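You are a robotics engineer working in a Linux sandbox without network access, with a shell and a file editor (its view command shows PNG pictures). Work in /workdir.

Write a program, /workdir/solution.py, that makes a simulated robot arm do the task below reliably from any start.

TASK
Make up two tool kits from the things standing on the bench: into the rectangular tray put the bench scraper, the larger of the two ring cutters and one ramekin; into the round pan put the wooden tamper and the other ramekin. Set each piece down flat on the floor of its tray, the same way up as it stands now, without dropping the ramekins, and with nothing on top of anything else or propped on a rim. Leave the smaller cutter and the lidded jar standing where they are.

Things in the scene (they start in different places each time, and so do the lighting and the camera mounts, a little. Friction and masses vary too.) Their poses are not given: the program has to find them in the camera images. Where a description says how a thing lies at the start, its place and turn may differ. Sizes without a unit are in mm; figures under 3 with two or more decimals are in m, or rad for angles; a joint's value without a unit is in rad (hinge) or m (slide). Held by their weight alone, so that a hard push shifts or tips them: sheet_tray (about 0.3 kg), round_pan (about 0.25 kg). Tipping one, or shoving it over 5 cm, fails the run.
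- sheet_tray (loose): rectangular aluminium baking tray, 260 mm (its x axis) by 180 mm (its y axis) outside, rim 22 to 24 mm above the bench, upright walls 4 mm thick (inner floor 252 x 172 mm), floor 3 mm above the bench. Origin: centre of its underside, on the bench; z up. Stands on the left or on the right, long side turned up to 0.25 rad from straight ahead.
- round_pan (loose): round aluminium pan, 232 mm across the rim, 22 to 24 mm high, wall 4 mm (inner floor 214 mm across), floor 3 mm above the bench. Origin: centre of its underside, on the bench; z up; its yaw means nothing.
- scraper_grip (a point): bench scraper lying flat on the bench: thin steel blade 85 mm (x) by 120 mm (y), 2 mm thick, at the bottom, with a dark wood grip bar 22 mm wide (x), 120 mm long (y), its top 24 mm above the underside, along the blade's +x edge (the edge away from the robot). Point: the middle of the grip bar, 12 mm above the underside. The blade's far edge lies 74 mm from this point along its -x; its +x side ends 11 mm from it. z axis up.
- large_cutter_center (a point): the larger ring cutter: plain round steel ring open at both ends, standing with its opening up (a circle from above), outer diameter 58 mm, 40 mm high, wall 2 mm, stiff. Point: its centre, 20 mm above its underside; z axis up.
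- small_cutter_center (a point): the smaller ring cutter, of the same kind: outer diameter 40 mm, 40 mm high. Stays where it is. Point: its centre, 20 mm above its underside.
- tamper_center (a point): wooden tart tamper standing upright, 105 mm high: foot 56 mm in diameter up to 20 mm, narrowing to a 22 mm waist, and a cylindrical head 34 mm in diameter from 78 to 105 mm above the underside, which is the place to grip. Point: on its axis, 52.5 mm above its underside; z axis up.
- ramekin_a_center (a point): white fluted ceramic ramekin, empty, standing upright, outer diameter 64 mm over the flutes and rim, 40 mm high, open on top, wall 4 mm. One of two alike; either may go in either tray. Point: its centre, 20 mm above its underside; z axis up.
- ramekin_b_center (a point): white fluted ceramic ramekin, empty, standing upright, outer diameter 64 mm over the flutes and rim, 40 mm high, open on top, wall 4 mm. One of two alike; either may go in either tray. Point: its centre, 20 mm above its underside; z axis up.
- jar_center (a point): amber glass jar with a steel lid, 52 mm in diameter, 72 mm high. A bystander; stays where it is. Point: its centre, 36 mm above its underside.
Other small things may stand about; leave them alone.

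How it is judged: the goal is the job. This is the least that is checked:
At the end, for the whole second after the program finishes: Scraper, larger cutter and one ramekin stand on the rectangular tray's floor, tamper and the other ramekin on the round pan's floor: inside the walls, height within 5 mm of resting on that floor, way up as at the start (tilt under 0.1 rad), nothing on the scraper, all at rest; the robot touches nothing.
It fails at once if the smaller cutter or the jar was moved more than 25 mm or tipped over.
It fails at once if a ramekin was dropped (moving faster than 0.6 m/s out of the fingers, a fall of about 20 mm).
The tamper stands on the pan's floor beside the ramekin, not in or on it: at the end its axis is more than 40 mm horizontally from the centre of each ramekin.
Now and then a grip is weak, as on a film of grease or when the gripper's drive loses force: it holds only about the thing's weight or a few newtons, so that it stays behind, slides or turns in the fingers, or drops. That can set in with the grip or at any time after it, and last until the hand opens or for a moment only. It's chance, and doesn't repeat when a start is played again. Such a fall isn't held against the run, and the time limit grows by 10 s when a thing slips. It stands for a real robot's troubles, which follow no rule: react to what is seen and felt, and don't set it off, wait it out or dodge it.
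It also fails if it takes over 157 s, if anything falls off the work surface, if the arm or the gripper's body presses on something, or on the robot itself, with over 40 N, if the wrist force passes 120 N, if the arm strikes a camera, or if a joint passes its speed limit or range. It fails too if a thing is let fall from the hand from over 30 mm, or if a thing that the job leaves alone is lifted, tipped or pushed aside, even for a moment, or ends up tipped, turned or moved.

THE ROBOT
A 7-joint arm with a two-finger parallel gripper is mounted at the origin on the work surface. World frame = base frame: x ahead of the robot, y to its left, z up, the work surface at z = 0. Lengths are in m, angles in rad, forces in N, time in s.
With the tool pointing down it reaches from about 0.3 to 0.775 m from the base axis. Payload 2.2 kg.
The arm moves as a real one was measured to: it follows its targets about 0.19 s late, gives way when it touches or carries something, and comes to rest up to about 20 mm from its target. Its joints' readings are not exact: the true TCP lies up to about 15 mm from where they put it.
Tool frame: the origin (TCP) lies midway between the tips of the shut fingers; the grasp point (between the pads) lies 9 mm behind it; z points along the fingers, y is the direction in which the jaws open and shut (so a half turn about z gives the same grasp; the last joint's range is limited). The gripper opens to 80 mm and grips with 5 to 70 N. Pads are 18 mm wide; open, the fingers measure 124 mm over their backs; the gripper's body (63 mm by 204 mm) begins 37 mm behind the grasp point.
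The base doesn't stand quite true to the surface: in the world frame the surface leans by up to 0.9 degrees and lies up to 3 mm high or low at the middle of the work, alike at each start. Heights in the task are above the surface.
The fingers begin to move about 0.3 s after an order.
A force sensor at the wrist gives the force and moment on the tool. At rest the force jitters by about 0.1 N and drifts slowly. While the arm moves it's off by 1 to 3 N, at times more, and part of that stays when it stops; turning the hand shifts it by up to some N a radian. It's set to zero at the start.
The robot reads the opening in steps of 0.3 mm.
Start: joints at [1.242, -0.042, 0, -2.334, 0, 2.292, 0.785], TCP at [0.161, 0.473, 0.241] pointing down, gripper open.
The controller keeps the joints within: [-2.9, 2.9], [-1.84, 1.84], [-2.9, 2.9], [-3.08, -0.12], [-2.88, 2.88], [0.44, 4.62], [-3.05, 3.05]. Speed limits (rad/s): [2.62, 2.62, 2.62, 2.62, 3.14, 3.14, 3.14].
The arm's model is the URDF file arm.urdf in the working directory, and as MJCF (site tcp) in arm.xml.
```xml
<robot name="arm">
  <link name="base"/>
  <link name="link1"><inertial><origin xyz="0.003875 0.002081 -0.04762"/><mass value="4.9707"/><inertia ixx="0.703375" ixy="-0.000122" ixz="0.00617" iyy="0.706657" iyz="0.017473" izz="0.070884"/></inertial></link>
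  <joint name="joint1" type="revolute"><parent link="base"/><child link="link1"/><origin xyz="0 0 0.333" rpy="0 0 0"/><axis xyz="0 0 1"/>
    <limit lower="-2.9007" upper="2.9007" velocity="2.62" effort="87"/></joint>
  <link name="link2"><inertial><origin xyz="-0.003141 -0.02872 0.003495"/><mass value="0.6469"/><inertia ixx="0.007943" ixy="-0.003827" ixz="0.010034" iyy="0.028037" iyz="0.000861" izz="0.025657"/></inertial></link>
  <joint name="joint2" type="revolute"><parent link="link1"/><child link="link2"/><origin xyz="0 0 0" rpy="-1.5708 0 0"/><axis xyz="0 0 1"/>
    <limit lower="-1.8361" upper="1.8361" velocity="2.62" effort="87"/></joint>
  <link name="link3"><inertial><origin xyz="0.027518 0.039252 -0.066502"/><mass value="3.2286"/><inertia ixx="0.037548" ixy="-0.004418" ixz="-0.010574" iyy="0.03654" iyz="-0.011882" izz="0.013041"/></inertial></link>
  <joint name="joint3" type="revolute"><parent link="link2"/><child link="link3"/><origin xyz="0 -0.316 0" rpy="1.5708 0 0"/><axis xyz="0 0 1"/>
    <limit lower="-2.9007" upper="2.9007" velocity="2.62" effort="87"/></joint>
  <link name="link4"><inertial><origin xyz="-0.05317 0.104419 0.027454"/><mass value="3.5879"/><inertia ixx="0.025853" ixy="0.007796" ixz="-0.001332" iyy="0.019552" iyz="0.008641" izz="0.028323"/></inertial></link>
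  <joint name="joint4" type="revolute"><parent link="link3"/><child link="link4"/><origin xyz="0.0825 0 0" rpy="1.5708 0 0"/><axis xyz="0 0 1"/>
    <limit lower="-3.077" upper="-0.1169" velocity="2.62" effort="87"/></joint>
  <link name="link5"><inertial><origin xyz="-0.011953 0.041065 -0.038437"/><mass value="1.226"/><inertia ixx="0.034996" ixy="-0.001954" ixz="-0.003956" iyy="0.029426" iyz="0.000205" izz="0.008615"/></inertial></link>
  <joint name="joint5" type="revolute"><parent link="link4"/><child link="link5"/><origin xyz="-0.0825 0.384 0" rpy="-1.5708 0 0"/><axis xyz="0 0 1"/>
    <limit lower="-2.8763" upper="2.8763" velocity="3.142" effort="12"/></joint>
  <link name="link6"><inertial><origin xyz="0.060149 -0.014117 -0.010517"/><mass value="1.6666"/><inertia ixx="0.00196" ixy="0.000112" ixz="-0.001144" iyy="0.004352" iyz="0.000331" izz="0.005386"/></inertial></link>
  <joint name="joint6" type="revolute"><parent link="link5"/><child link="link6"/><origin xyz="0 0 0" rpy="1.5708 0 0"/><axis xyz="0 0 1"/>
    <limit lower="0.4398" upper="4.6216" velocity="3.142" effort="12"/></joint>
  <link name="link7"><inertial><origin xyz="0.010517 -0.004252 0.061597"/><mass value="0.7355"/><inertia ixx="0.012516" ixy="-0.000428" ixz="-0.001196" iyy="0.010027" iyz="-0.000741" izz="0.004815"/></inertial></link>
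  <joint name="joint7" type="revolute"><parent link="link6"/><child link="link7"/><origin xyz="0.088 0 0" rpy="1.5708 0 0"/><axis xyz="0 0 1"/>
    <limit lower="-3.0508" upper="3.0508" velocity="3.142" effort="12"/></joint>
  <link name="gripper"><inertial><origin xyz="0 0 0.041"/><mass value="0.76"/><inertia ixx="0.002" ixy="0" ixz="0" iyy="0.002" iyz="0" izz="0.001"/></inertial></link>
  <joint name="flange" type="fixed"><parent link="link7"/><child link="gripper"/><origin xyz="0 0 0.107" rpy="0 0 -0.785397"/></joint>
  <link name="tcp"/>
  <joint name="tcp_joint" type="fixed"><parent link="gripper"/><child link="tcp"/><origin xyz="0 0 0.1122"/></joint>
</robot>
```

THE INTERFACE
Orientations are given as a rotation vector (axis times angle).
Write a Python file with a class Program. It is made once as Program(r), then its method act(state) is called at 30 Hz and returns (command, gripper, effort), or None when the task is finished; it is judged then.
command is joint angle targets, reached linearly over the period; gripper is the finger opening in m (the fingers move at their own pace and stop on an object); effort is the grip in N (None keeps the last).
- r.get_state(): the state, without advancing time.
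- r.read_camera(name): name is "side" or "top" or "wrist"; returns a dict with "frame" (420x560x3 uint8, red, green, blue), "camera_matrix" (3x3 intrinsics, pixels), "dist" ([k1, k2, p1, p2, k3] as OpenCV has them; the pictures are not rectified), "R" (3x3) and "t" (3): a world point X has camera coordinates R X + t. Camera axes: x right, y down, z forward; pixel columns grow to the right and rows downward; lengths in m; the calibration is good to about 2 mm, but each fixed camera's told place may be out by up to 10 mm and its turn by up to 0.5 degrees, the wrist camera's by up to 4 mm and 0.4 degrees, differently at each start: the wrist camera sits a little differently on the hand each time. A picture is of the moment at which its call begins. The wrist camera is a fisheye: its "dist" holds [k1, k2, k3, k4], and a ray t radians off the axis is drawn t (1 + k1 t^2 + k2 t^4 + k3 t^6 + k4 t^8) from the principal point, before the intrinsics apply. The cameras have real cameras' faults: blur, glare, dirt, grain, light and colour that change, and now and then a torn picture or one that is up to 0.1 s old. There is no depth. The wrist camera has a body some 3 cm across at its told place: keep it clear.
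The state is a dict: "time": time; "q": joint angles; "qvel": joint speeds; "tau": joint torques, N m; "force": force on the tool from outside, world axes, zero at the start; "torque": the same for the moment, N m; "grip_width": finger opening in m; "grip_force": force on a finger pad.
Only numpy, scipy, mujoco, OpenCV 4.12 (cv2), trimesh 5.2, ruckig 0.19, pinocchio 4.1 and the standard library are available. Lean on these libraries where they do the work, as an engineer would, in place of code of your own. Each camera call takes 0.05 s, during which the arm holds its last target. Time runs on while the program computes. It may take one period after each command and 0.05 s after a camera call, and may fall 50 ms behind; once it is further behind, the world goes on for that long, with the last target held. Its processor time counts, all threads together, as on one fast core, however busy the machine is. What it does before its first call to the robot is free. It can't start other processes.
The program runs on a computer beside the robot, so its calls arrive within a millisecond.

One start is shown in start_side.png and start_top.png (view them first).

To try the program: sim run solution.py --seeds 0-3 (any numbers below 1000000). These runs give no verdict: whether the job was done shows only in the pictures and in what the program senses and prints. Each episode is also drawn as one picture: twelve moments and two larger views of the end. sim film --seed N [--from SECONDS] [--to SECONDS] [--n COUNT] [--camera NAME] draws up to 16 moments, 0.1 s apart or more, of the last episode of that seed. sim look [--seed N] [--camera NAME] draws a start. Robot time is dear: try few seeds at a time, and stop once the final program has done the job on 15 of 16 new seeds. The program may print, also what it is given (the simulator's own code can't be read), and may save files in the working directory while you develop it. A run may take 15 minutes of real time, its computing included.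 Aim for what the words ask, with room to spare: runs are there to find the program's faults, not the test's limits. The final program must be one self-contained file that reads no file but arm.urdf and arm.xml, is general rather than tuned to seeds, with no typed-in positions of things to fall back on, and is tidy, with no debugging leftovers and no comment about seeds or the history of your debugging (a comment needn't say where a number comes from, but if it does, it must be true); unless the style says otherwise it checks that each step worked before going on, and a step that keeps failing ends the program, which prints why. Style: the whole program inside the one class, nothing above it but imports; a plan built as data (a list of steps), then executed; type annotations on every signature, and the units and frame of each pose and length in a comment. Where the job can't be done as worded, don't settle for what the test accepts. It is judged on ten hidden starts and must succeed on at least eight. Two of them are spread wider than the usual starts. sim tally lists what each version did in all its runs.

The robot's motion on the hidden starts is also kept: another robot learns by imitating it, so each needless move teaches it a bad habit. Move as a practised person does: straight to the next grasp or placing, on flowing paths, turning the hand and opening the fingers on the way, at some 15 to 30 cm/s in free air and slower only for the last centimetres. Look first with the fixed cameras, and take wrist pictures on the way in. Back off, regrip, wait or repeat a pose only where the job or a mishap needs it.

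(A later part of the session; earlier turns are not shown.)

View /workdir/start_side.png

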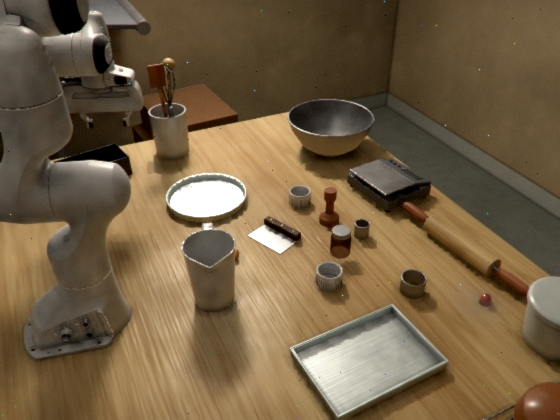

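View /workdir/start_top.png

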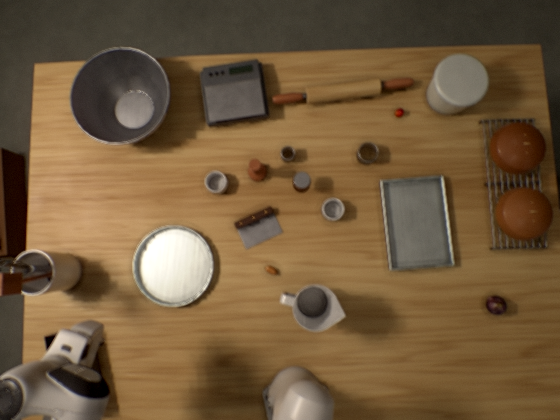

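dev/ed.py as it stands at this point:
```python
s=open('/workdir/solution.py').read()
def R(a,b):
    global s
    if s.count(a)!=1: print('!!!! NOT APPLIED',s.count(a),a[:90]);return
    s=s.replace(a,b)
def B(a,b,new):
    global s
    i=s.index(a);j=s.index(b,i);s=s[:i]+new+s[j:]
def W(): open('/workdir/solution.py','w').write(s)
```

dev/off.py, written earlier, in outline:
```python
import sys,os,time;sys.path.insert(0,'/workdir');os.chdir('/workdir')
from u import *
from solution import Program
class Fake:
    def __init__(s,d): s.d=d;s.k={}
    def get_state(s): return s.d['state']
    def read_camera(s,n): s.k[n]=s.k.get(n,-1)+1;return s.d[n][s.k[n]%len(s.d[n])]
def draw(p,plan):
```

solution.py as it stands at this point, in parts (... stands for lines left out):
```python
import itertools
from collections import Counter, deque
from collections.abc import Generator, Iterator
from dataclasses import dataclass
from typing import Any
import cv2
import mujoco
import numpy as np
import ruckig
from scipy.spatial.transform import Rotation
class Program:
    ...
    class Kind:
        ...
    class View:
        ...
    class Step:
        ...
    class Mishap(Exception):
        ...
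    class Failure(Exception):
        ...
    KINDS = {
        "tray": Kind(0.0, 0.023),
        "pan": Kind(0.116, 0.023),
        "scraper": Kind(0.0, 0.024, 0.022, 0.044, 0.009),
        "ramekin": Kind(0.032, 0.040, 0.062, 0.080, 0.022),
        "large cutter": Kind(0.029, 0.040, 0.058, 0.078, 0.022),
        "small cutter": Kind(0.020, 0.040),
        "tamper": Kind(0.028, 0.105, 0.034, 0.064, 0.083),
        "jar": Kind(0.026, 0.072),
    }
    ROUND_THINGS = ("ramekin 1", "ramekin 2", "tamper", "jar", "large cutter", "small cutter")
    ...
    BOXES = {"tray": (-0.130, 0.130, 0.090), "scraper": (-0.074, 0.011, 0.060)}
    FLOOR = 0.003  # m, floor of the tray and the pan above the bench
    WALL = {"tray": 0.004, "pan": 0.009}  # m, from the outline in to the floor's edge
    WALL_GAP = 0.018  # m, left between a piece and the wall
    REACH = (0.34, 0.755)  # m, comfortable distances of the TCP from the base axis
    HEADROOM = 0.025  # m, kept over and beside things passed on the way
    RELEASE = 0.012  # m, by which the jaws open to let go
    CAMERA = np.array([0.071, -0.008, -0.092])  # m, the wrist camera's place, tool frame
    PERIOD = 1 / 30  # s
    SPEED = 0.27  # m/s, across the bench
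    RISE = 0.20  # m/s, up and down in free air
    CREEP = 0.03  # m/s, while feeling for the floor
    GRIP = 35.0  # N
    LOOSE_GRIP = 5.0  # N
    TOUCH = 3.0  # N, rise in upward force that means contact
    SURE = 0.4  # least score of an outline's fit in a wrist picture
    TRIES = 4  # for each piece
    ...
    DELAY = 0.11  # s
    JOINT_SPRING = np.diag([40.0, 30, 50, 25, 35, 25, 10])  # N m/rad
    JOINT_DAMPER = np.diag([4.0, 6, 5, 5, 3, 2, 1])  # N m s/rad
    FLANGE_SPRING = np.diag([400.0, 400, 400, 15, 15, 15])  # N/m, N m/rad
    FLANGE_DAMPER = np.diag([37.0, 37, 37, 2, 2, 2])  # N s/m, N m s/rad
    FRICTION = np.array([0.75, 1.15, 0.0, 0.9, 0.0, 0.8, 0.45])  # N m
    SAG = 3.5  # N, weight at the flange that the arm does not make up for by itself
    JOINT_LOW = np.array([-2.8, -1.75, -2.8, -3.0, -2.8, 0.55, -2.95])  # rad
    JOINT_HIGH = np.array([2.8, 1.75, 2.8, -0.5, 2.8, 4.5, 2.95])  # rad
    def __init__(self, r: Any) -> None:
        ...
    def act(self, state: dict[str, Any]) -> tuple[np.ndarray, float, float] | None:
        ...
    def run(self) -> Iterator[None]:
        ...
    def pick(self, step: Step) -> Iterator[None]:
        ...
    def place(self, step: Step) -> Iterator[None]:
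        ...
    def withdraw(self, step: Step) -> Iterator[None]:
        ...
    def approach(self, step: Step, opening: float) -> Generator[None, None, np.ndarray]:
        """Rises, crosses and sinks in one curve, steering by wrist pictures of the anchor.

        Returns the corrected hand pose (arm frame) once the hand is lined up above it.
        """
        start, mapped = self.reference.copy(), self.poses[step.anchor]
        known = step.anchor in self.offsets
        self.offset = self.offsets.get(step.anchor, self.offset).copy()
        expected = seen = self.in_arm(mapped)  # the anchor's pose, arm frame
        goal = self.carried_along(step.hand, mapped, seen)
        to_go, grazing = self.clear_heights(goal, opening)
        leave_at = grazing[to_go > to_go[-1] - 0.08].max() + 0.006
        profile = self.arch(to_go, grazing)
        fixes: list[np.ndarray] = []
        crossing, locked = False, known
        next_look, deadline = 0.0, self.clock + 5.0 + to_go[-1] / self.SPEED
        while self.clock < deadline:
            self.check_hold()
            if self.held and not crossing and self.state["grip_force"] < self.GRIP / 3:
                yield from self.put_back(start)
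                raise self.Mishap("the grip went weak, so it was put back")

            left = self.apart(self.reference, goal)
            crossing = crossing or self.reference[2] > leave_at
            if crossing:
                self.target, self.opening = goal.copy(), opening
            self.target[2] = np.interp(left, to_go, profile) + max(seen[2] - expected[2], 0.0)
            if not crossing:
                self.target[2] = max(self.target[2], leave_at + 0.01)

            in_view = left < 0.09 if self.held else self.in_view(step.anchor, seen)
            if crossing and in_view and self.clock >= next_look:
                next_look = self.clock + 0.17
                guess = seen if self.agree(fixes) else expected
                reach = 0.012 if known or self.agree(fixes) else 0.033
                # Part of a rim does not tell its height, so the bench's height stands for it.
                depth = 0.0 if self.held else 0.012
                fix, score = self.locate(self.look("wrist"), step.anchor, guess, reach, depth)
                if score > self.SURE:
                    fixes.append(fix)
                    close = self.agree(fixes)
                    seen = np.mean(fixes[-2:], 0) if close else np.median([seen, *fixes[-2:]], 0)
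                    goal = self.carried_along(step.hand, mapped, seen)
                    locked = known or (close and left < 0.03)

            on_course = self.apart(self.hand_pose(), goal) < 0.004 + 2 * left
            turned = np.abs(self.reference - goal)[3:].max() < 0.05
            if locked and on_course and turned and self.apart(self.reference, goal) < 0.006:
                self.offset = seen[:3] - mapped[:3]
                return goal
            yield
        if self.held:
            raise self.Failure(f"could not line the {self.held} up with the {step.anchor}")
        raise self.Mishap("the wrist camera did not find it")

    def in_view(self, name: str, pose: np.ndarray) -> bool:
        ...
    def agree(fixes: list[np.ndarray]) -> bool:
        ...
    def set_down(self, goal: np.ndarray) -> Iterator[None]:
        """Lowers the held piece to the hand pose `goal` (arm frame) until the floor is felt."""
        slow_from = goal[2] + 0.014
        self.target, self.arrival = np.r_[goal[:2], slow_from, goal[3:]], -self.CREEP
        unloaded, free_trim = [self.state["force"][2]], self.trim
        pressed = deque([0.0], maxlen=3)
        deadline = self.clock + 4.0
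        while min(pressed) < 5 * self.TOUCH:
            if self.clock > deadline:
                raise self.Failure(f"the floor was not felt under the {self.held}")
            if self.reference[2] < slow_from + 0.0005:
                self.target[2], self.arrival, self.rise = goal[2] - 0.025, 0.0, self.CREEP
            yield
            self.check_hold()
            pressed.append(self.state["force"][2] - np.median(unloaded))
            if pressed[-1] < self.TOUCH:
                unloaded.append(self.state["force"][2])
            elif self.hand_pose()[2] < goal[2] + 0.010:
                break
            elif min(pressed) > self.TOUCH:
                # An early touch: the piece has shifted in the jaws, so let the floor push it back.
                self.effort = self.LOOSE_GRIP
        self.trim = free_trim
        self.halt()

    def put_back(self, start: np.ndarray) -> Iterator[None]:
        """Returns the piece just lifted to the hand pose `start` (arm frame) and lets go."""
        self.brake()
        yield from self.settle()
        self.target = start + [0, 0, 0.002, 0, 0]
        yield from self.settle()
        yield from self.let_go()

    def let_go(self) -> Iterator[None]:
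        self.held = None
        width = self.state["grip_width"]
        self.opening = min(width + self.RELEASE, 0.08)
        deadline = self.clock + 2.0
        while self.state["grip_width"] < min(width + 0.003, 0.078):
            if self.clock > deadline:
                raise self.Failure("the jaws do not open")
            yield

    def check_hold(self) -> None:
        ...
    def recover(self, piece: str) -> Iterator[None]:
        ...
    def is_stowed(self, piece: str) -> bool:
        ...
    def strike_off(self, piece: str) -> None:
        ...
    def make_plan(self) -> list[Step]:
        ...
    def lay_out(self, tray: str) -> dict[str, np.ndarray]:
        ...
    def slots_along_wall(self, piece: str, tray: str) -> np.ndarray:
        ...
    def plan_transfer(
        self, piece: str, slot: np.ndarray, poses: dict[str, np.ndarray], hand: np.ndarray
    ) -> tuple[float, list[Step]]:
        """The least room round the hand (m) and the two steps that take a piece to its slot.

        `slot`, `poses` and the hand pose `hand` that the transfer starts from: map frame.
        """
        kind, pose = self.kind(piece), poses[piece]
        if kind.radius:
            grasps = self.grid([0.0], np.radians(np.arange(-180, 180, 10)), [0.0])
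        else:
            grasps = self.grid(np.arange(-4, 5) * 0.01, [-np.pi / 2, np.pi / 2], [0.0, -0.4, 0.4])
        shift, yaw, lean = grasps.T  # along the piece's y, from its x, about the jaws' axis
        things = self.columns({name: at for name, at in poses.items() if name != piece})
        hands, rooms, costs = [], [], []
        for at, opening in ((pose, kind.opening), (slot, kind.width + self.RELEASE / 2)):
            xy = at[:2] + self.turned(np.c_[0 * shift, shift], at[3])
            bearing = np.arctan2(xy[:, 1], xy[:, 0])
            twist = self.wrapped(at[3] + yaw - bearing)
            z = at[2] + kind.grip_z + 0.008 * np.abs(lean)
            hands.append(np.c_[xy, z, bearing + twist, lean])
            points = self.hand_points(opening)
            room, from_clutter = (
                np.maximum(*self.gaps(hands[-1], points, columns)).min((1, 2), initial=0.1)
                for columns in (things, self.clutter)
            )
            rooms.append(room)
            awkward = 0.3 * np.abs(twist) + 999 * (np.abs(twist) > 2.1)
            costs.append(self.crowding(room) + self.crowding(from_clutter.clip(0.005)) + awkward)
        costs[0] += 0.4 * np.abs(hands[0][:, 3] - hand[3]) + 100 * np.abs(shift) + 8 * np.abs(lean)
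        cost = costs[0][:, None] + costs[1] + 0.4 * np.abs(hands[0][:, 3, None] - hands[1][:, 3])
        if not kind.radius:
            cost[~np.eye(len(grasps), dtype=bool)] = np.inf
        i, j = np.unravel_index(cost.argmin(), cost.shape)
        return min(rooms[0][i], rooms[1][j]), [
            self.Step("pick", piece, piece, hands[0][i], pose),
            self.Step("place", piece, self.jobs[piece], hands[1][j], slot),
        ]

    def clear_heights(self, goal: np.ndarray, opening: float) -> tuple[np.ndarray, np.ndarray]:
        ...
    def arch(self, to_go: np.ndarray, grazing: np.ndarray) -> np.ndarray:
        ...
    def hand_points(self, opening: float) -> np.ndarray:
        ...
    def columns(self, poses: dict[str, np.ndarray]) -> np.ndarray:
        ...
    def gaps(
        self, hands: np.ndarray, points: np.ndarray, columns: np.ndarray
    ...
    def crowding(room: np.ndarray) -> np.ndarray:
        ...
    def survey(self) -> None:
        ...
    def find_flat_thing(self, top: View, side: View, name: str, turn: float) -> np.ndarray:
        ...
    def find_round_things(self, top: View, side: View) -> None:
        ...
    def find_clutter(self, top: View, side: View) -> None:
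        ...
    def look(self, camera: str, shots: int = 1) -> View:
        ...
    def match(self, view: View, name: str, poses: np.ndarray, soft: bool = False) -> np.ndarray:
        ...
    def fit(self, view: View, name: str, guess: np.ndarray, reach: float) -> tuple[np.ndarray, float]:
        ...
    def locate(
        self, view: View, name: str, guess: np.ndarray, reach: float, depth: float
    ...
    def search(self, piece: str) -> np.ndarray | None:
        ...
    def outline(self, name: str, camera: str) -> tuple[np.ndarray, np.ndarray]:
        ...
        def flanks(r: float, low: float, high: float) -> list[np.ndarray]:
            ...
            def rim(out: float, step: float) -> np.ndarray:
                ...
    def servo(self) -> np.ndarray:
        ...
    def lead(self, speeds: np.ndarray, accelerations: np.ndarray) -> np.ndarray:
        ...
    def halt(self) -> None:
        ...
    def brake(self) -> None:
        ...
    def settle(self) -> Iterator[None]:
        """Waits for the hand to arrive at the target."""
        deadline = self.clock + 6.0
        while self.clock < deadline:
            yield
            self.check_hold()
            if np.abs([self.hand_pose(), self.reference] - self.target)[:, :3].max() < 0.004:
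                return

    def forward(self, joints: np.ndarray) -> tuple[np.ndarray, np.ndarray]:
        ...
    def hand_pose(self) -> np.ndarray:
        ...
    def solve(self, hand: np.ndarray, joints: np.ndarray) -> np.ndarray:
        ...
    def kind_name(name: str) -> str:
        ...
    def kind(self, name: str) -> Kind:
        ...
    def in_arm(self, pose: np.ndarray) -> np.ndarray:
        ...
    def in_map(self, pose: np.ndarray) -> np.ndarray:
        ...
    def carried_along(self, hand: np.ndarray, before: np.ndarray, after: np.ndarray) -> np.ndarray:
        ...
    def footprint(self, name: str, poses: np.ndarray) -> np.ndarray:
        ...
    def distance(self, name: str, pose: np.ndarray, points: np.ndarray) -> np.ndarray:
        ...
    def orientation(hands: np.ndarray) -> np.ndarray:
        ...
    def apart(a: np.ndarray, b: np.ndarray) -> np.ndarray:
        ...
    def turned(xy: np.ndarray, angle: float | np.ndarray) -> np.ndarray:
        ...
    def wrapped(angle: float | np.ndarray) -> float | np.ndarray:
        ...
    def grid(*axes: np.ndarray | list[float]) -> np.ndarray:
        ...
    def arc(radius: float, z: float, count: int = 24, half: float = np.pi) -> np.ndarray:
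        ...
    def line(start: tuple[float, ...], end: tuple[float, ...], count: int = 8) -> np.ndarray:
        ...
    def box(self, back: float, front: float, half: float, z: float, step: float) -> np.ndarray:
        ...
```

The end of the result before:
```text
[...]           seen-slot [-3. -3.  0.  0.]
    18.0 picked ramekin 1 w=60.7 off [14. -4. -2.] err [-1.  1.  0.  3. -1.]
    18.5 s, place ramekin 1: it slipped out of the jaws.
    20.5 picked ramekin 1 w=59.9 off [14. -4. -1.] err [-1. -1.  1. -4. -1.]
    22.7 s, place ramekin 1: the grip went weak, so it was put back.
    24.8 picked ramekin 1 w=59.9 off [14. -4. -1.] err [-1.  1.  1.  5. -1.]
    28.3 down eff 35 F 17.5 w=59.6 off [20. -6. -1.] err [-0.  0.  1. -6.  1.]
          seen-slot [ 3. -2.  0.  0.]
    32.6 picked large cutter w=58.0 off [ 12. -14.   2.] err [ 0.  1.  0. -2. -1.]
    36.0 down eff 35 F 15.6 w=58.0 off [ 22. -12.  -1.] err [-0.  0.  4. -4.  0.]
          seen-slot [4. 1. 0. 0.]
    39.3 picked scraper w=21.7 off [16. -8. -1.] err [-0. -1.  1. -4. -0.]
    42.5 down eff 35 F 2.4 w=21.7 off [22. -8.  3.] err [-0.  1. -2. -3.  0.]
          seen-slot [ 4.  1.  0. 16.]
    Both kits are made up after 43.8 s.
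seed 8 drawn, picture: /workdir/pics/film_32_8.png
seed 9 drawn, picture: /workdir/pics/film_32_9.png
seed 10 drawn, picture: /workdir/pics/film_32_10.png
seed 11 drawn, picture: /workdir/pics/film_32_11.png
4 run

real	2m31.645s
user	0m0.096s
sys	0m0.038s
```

```bash
cd /workdir/dev; python3 - <<'E'
from ed import *
import ed
B("        way = np.abs(self.target[:2]","        position, self.motion.current_velocity","        path = self.trajectory()\n")
R('''    def lead(''','''    def trajectory(self) -> ruckig.Trajectory:
        """The quickest smooth way from the reference to the target; height goes its own pace."""
        motion, path = self.motion, ruckig.Trajectory(5)
        way = np.abs(self.target[:2] - self.reference[:2]) + 0.003
        across = self.SPEED * np.maximum(way / np.linalg.norm(way), 0.2)
        motion.max_velocity = [*across, self.rise, 1.3, 0.8]
        motion.current_position, motion.target_position = self.reference, self.target
        motion.target_velocity = [0.0, 0.0, self.arrival, 0.0, 0.0]
        together, alone = ruckig.Synchronization.Phase, ruckig.Synchronization.No
        try:
            motion.per_dof_synchronization = [together, together, alone, together, together]
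            self.generator.calculate(motion, path)
        except ruckig.RuckigError:  # axes that are all but still cannot always be synchronised
            motion.per_dof_synchronization = [alone] * 5
            self.generator.calculate(motion, path)
        return path

    def lead(''')
R('''        together, alone = ruckig.Synchronization.Phase, ruckig.Synchronization.No
        self.motion.per_dof_synchronization = [together, together, alone, together, together]
''','')
R('''        position, self.motion.current_velocity, self.motion.current_acceleration = path.at_time(dt)
        self.reference = np.array(position)
''','''        self.reference, velocity, acceleration = np.round(path.at_time(dt), 12)
        self.motion.current_velocity, self.motion.current_acceleration = velocity, acceleration
''')
R("TRIES = 4","TRIES = 5")
R("/ 0.006) ** 2","/ 0.006) ** 2 + 50 * (room < 0.003)")
W()
E
cat > rk.py <<'E'
from off import *
import ruckig
rs=np.random.RandomState(0);p=Program(Fake(load(0)));err=0;fb=0
for k in range(4000):
    sc=10**rs.uniform(-4,-.6);p.target=p.reference+sc*rs.randn(5)*(rs.rand(5)<.7);p.rise=rs.choice([.03,.2]);p.arrival=0
    for j in range(rs.choice([2,10,40,120])):
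        try: path=p.trajectory()
        except Exception as e: err+=1;print(str(e)[:600]) if err<3 else 0;break
        fb+=p.motion.per_dof_synchronization[0]==ruckig.Synchronization.No
        p.reference,p.motion.current_velocity,p.motion.current_acceleration=np.round(path.at_time(rs.choice([1/30,1/12])),12)
print('errors',err,'fallbacks',fb)
E
python3 rk.py; python3 an.py 11 17 27
```

View /workdir/pics/a.png

```text
errors 0 fallbacks 1
```

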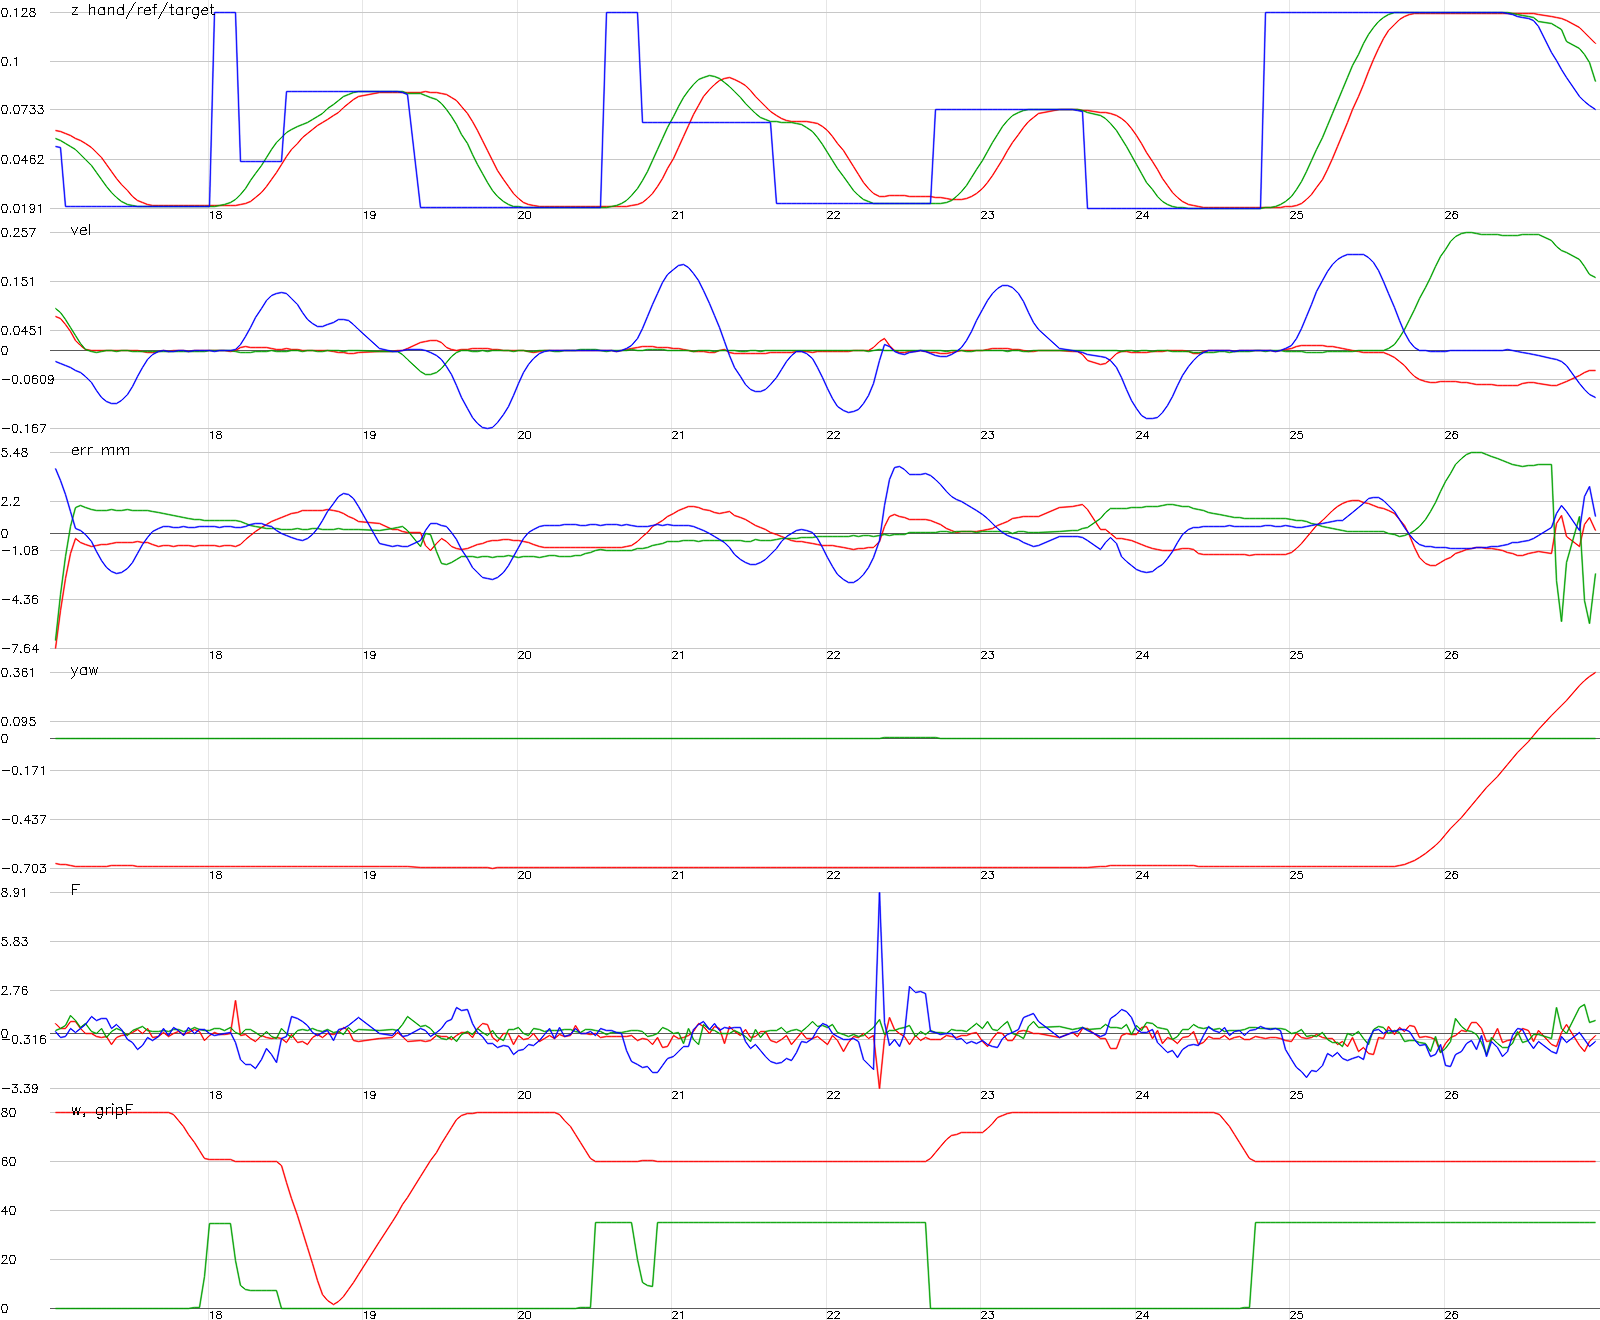

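```bash
cd /workdir/dev; python3 - <<'E'
from ed import *
import ed
B('            if self.held and not crossing and self.state["grip_force"]','            left = self.apart(self.reference, goal)','')
B("    def put_back(","    def let_go(","")
R("start, mapped = self.reference.copy(), self.poses[step.anchor]","mapped = self.poses[step.anchor]")
R('''            yield
            self.check_hold()
            if np.abs([''','''            yield
            if np.abs([''')
W()
E
cat > inj.sh <<'E'
cd /workdir; python3 dev/mk.py; cp dev/logged.py dev/inject.py; sed -i 's/\[0.0, -0.4, 0.4\]/[-0.4, 0.4]/; s/np.arange(-4, 5) \* 0.01/[-0.04, 0.04]/' dev/inject.py
cat >> dev/inject.py <<'P'
Logged=Program
class Program(Logged):
    done=()
    until=-1
    def act(s,st):
        c=super().act(st)
        if c is None: return c
        if s.held and s.held not in s.done and s.held in DROP and s.apart(s.reference,s.poses[s.held])>.03:
            s.done+=(s.held,);s.until=st['time']+.12;s.w=st['grip_width']+.008;print('inject',s.held,st['time'])
        return (c[0],s.w,c[2]) if st['time']<s.until else c
P
echo "DROP=$2" >> dev/inject.py
sim run dev/inject.py --seeds $1 > log; cat log
awk '/^seed [0-9]+:/{gsub(":","",$2);s=$2} /HASH/{print "mv data/run_"$2".pkl data/r"s".pkl"}' log | sh
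E
sh inj.sh 9 "()"; sh inj.sh 12-13 "('tamper','large cutter','ramekin 1','scraper')"
```

```text
seed 9: ran (41.3 s, 0.4 s of it while the program computed)
  peaks (forces smoothed over 0.04 s; joint_speed as a share of its limit): {'wrist_N': 6.5, 'joint_speed': 0.37}
  printed:
    HASH ffb280
    4.8 picked tamper w=33.1 off [ -4. -10.  -1.] err [ 0.  0. -1. -5. -1.]
    9.0 down eff 35 F 7.8 w=33.1 off [ -5. -18.  -1.] err [-0.  0. -0. -2. -0.]
          seen-slot [ 1. -3.  0.  0.]
    12.0 picked ramekin 2 w=61.2 off [ -7. -16.  -3.] err [-2.  1. -1.  0. -3.]
    14.9 down eff 35 F 2.0 w=61.2 off [-11. -12.  -1.] err [ 0. -1. -2.  1.  3.]
          seen-slot [-3. -4.  0.  0.]
    18.6 picked ramekin 1 w=61.5 off [ -2. -10.  -0.] err [-1.  0.  1. -2. -1.]
    22.2 down eff 35 F 18.2 w=61.5 off [-0. -3. -0.] err [ 0. -1.  4. -7. -1.]
          seen-slot [ 1. -2.  0.  0.]
    26.6 picked large cutter w=57.2 off [  6. -12.   7.] err [-0.  1.  1. -2. -1.]
    30.1 down eff 35 F 10.8 w=57.2 off [ 3. -7.  3.] err [ 0. -1.  6. -3.  0.]
          seen-slot [ 5. -1.  0.  0.]
    34.1 picked scraper w=22.0 off [ -1. -13.  -2.] err [-1. -0.  0. -1.  2.]
    38.7 down eff 35 F 1.8 w=22.0 off [-3. -9.  9.] err [ 1.  1. -7.  0.  4.]
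          seen-slot [ 4.  3.  0. 49.]
    Both kits are made up after 40.0 s.
seed 9 drawn, picture: /workdir/pics/film_33_9.png
1 run
seed 12: ran (13.67 s, 1.41 s of it while the program computed)
  peaks (forces smoothed over 0.04 s; joint_speed as a share of its limit): {'wrist_N': 2.24, 'joint_speed': 0.23}
  printed:
    HASH 91bfa9
    5.8 picked tamper w=33.1 off [ 10. -16.   1.] err [-0. -1. -1. -1. -1.]
    6.3 s, place tamper: it slipped out of the jaws.
    8.5 picked tamper w=33.1 off [ 10. -16.   2.] err [-1.  1.  1. -2. -1.]
    inject tamper 9.6083
    10.2 s, place tamper: it slipped out of the jaws.
    Stopped: the tamper is not to be seen standing upright.
seed 13: ran (9.85 s, 0.7 s of it while the program computed)
  peaks (forces smoothed over 0.04 s; joint_speed as a share of its limit): {'wrist_N': 2.09, 'joint_speed': 0.24}
  printed:
    HASH 0ff5f9
    5.0 picked tamper w=33.1 off [  1. -15.   1.] err [-1.  0.  1. -1. -1.]
    inject tamper 5.8167
    6.4 s, place tamper: it slipped out of the jaws.
    Stopped: the tamper is not to be seen standing upright.
seed 12 drawn, picture: /workdir/pics/film_35_12.png
seed 13 drawn, picture: /workdir/pics/film_35_13.png
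2 run
```

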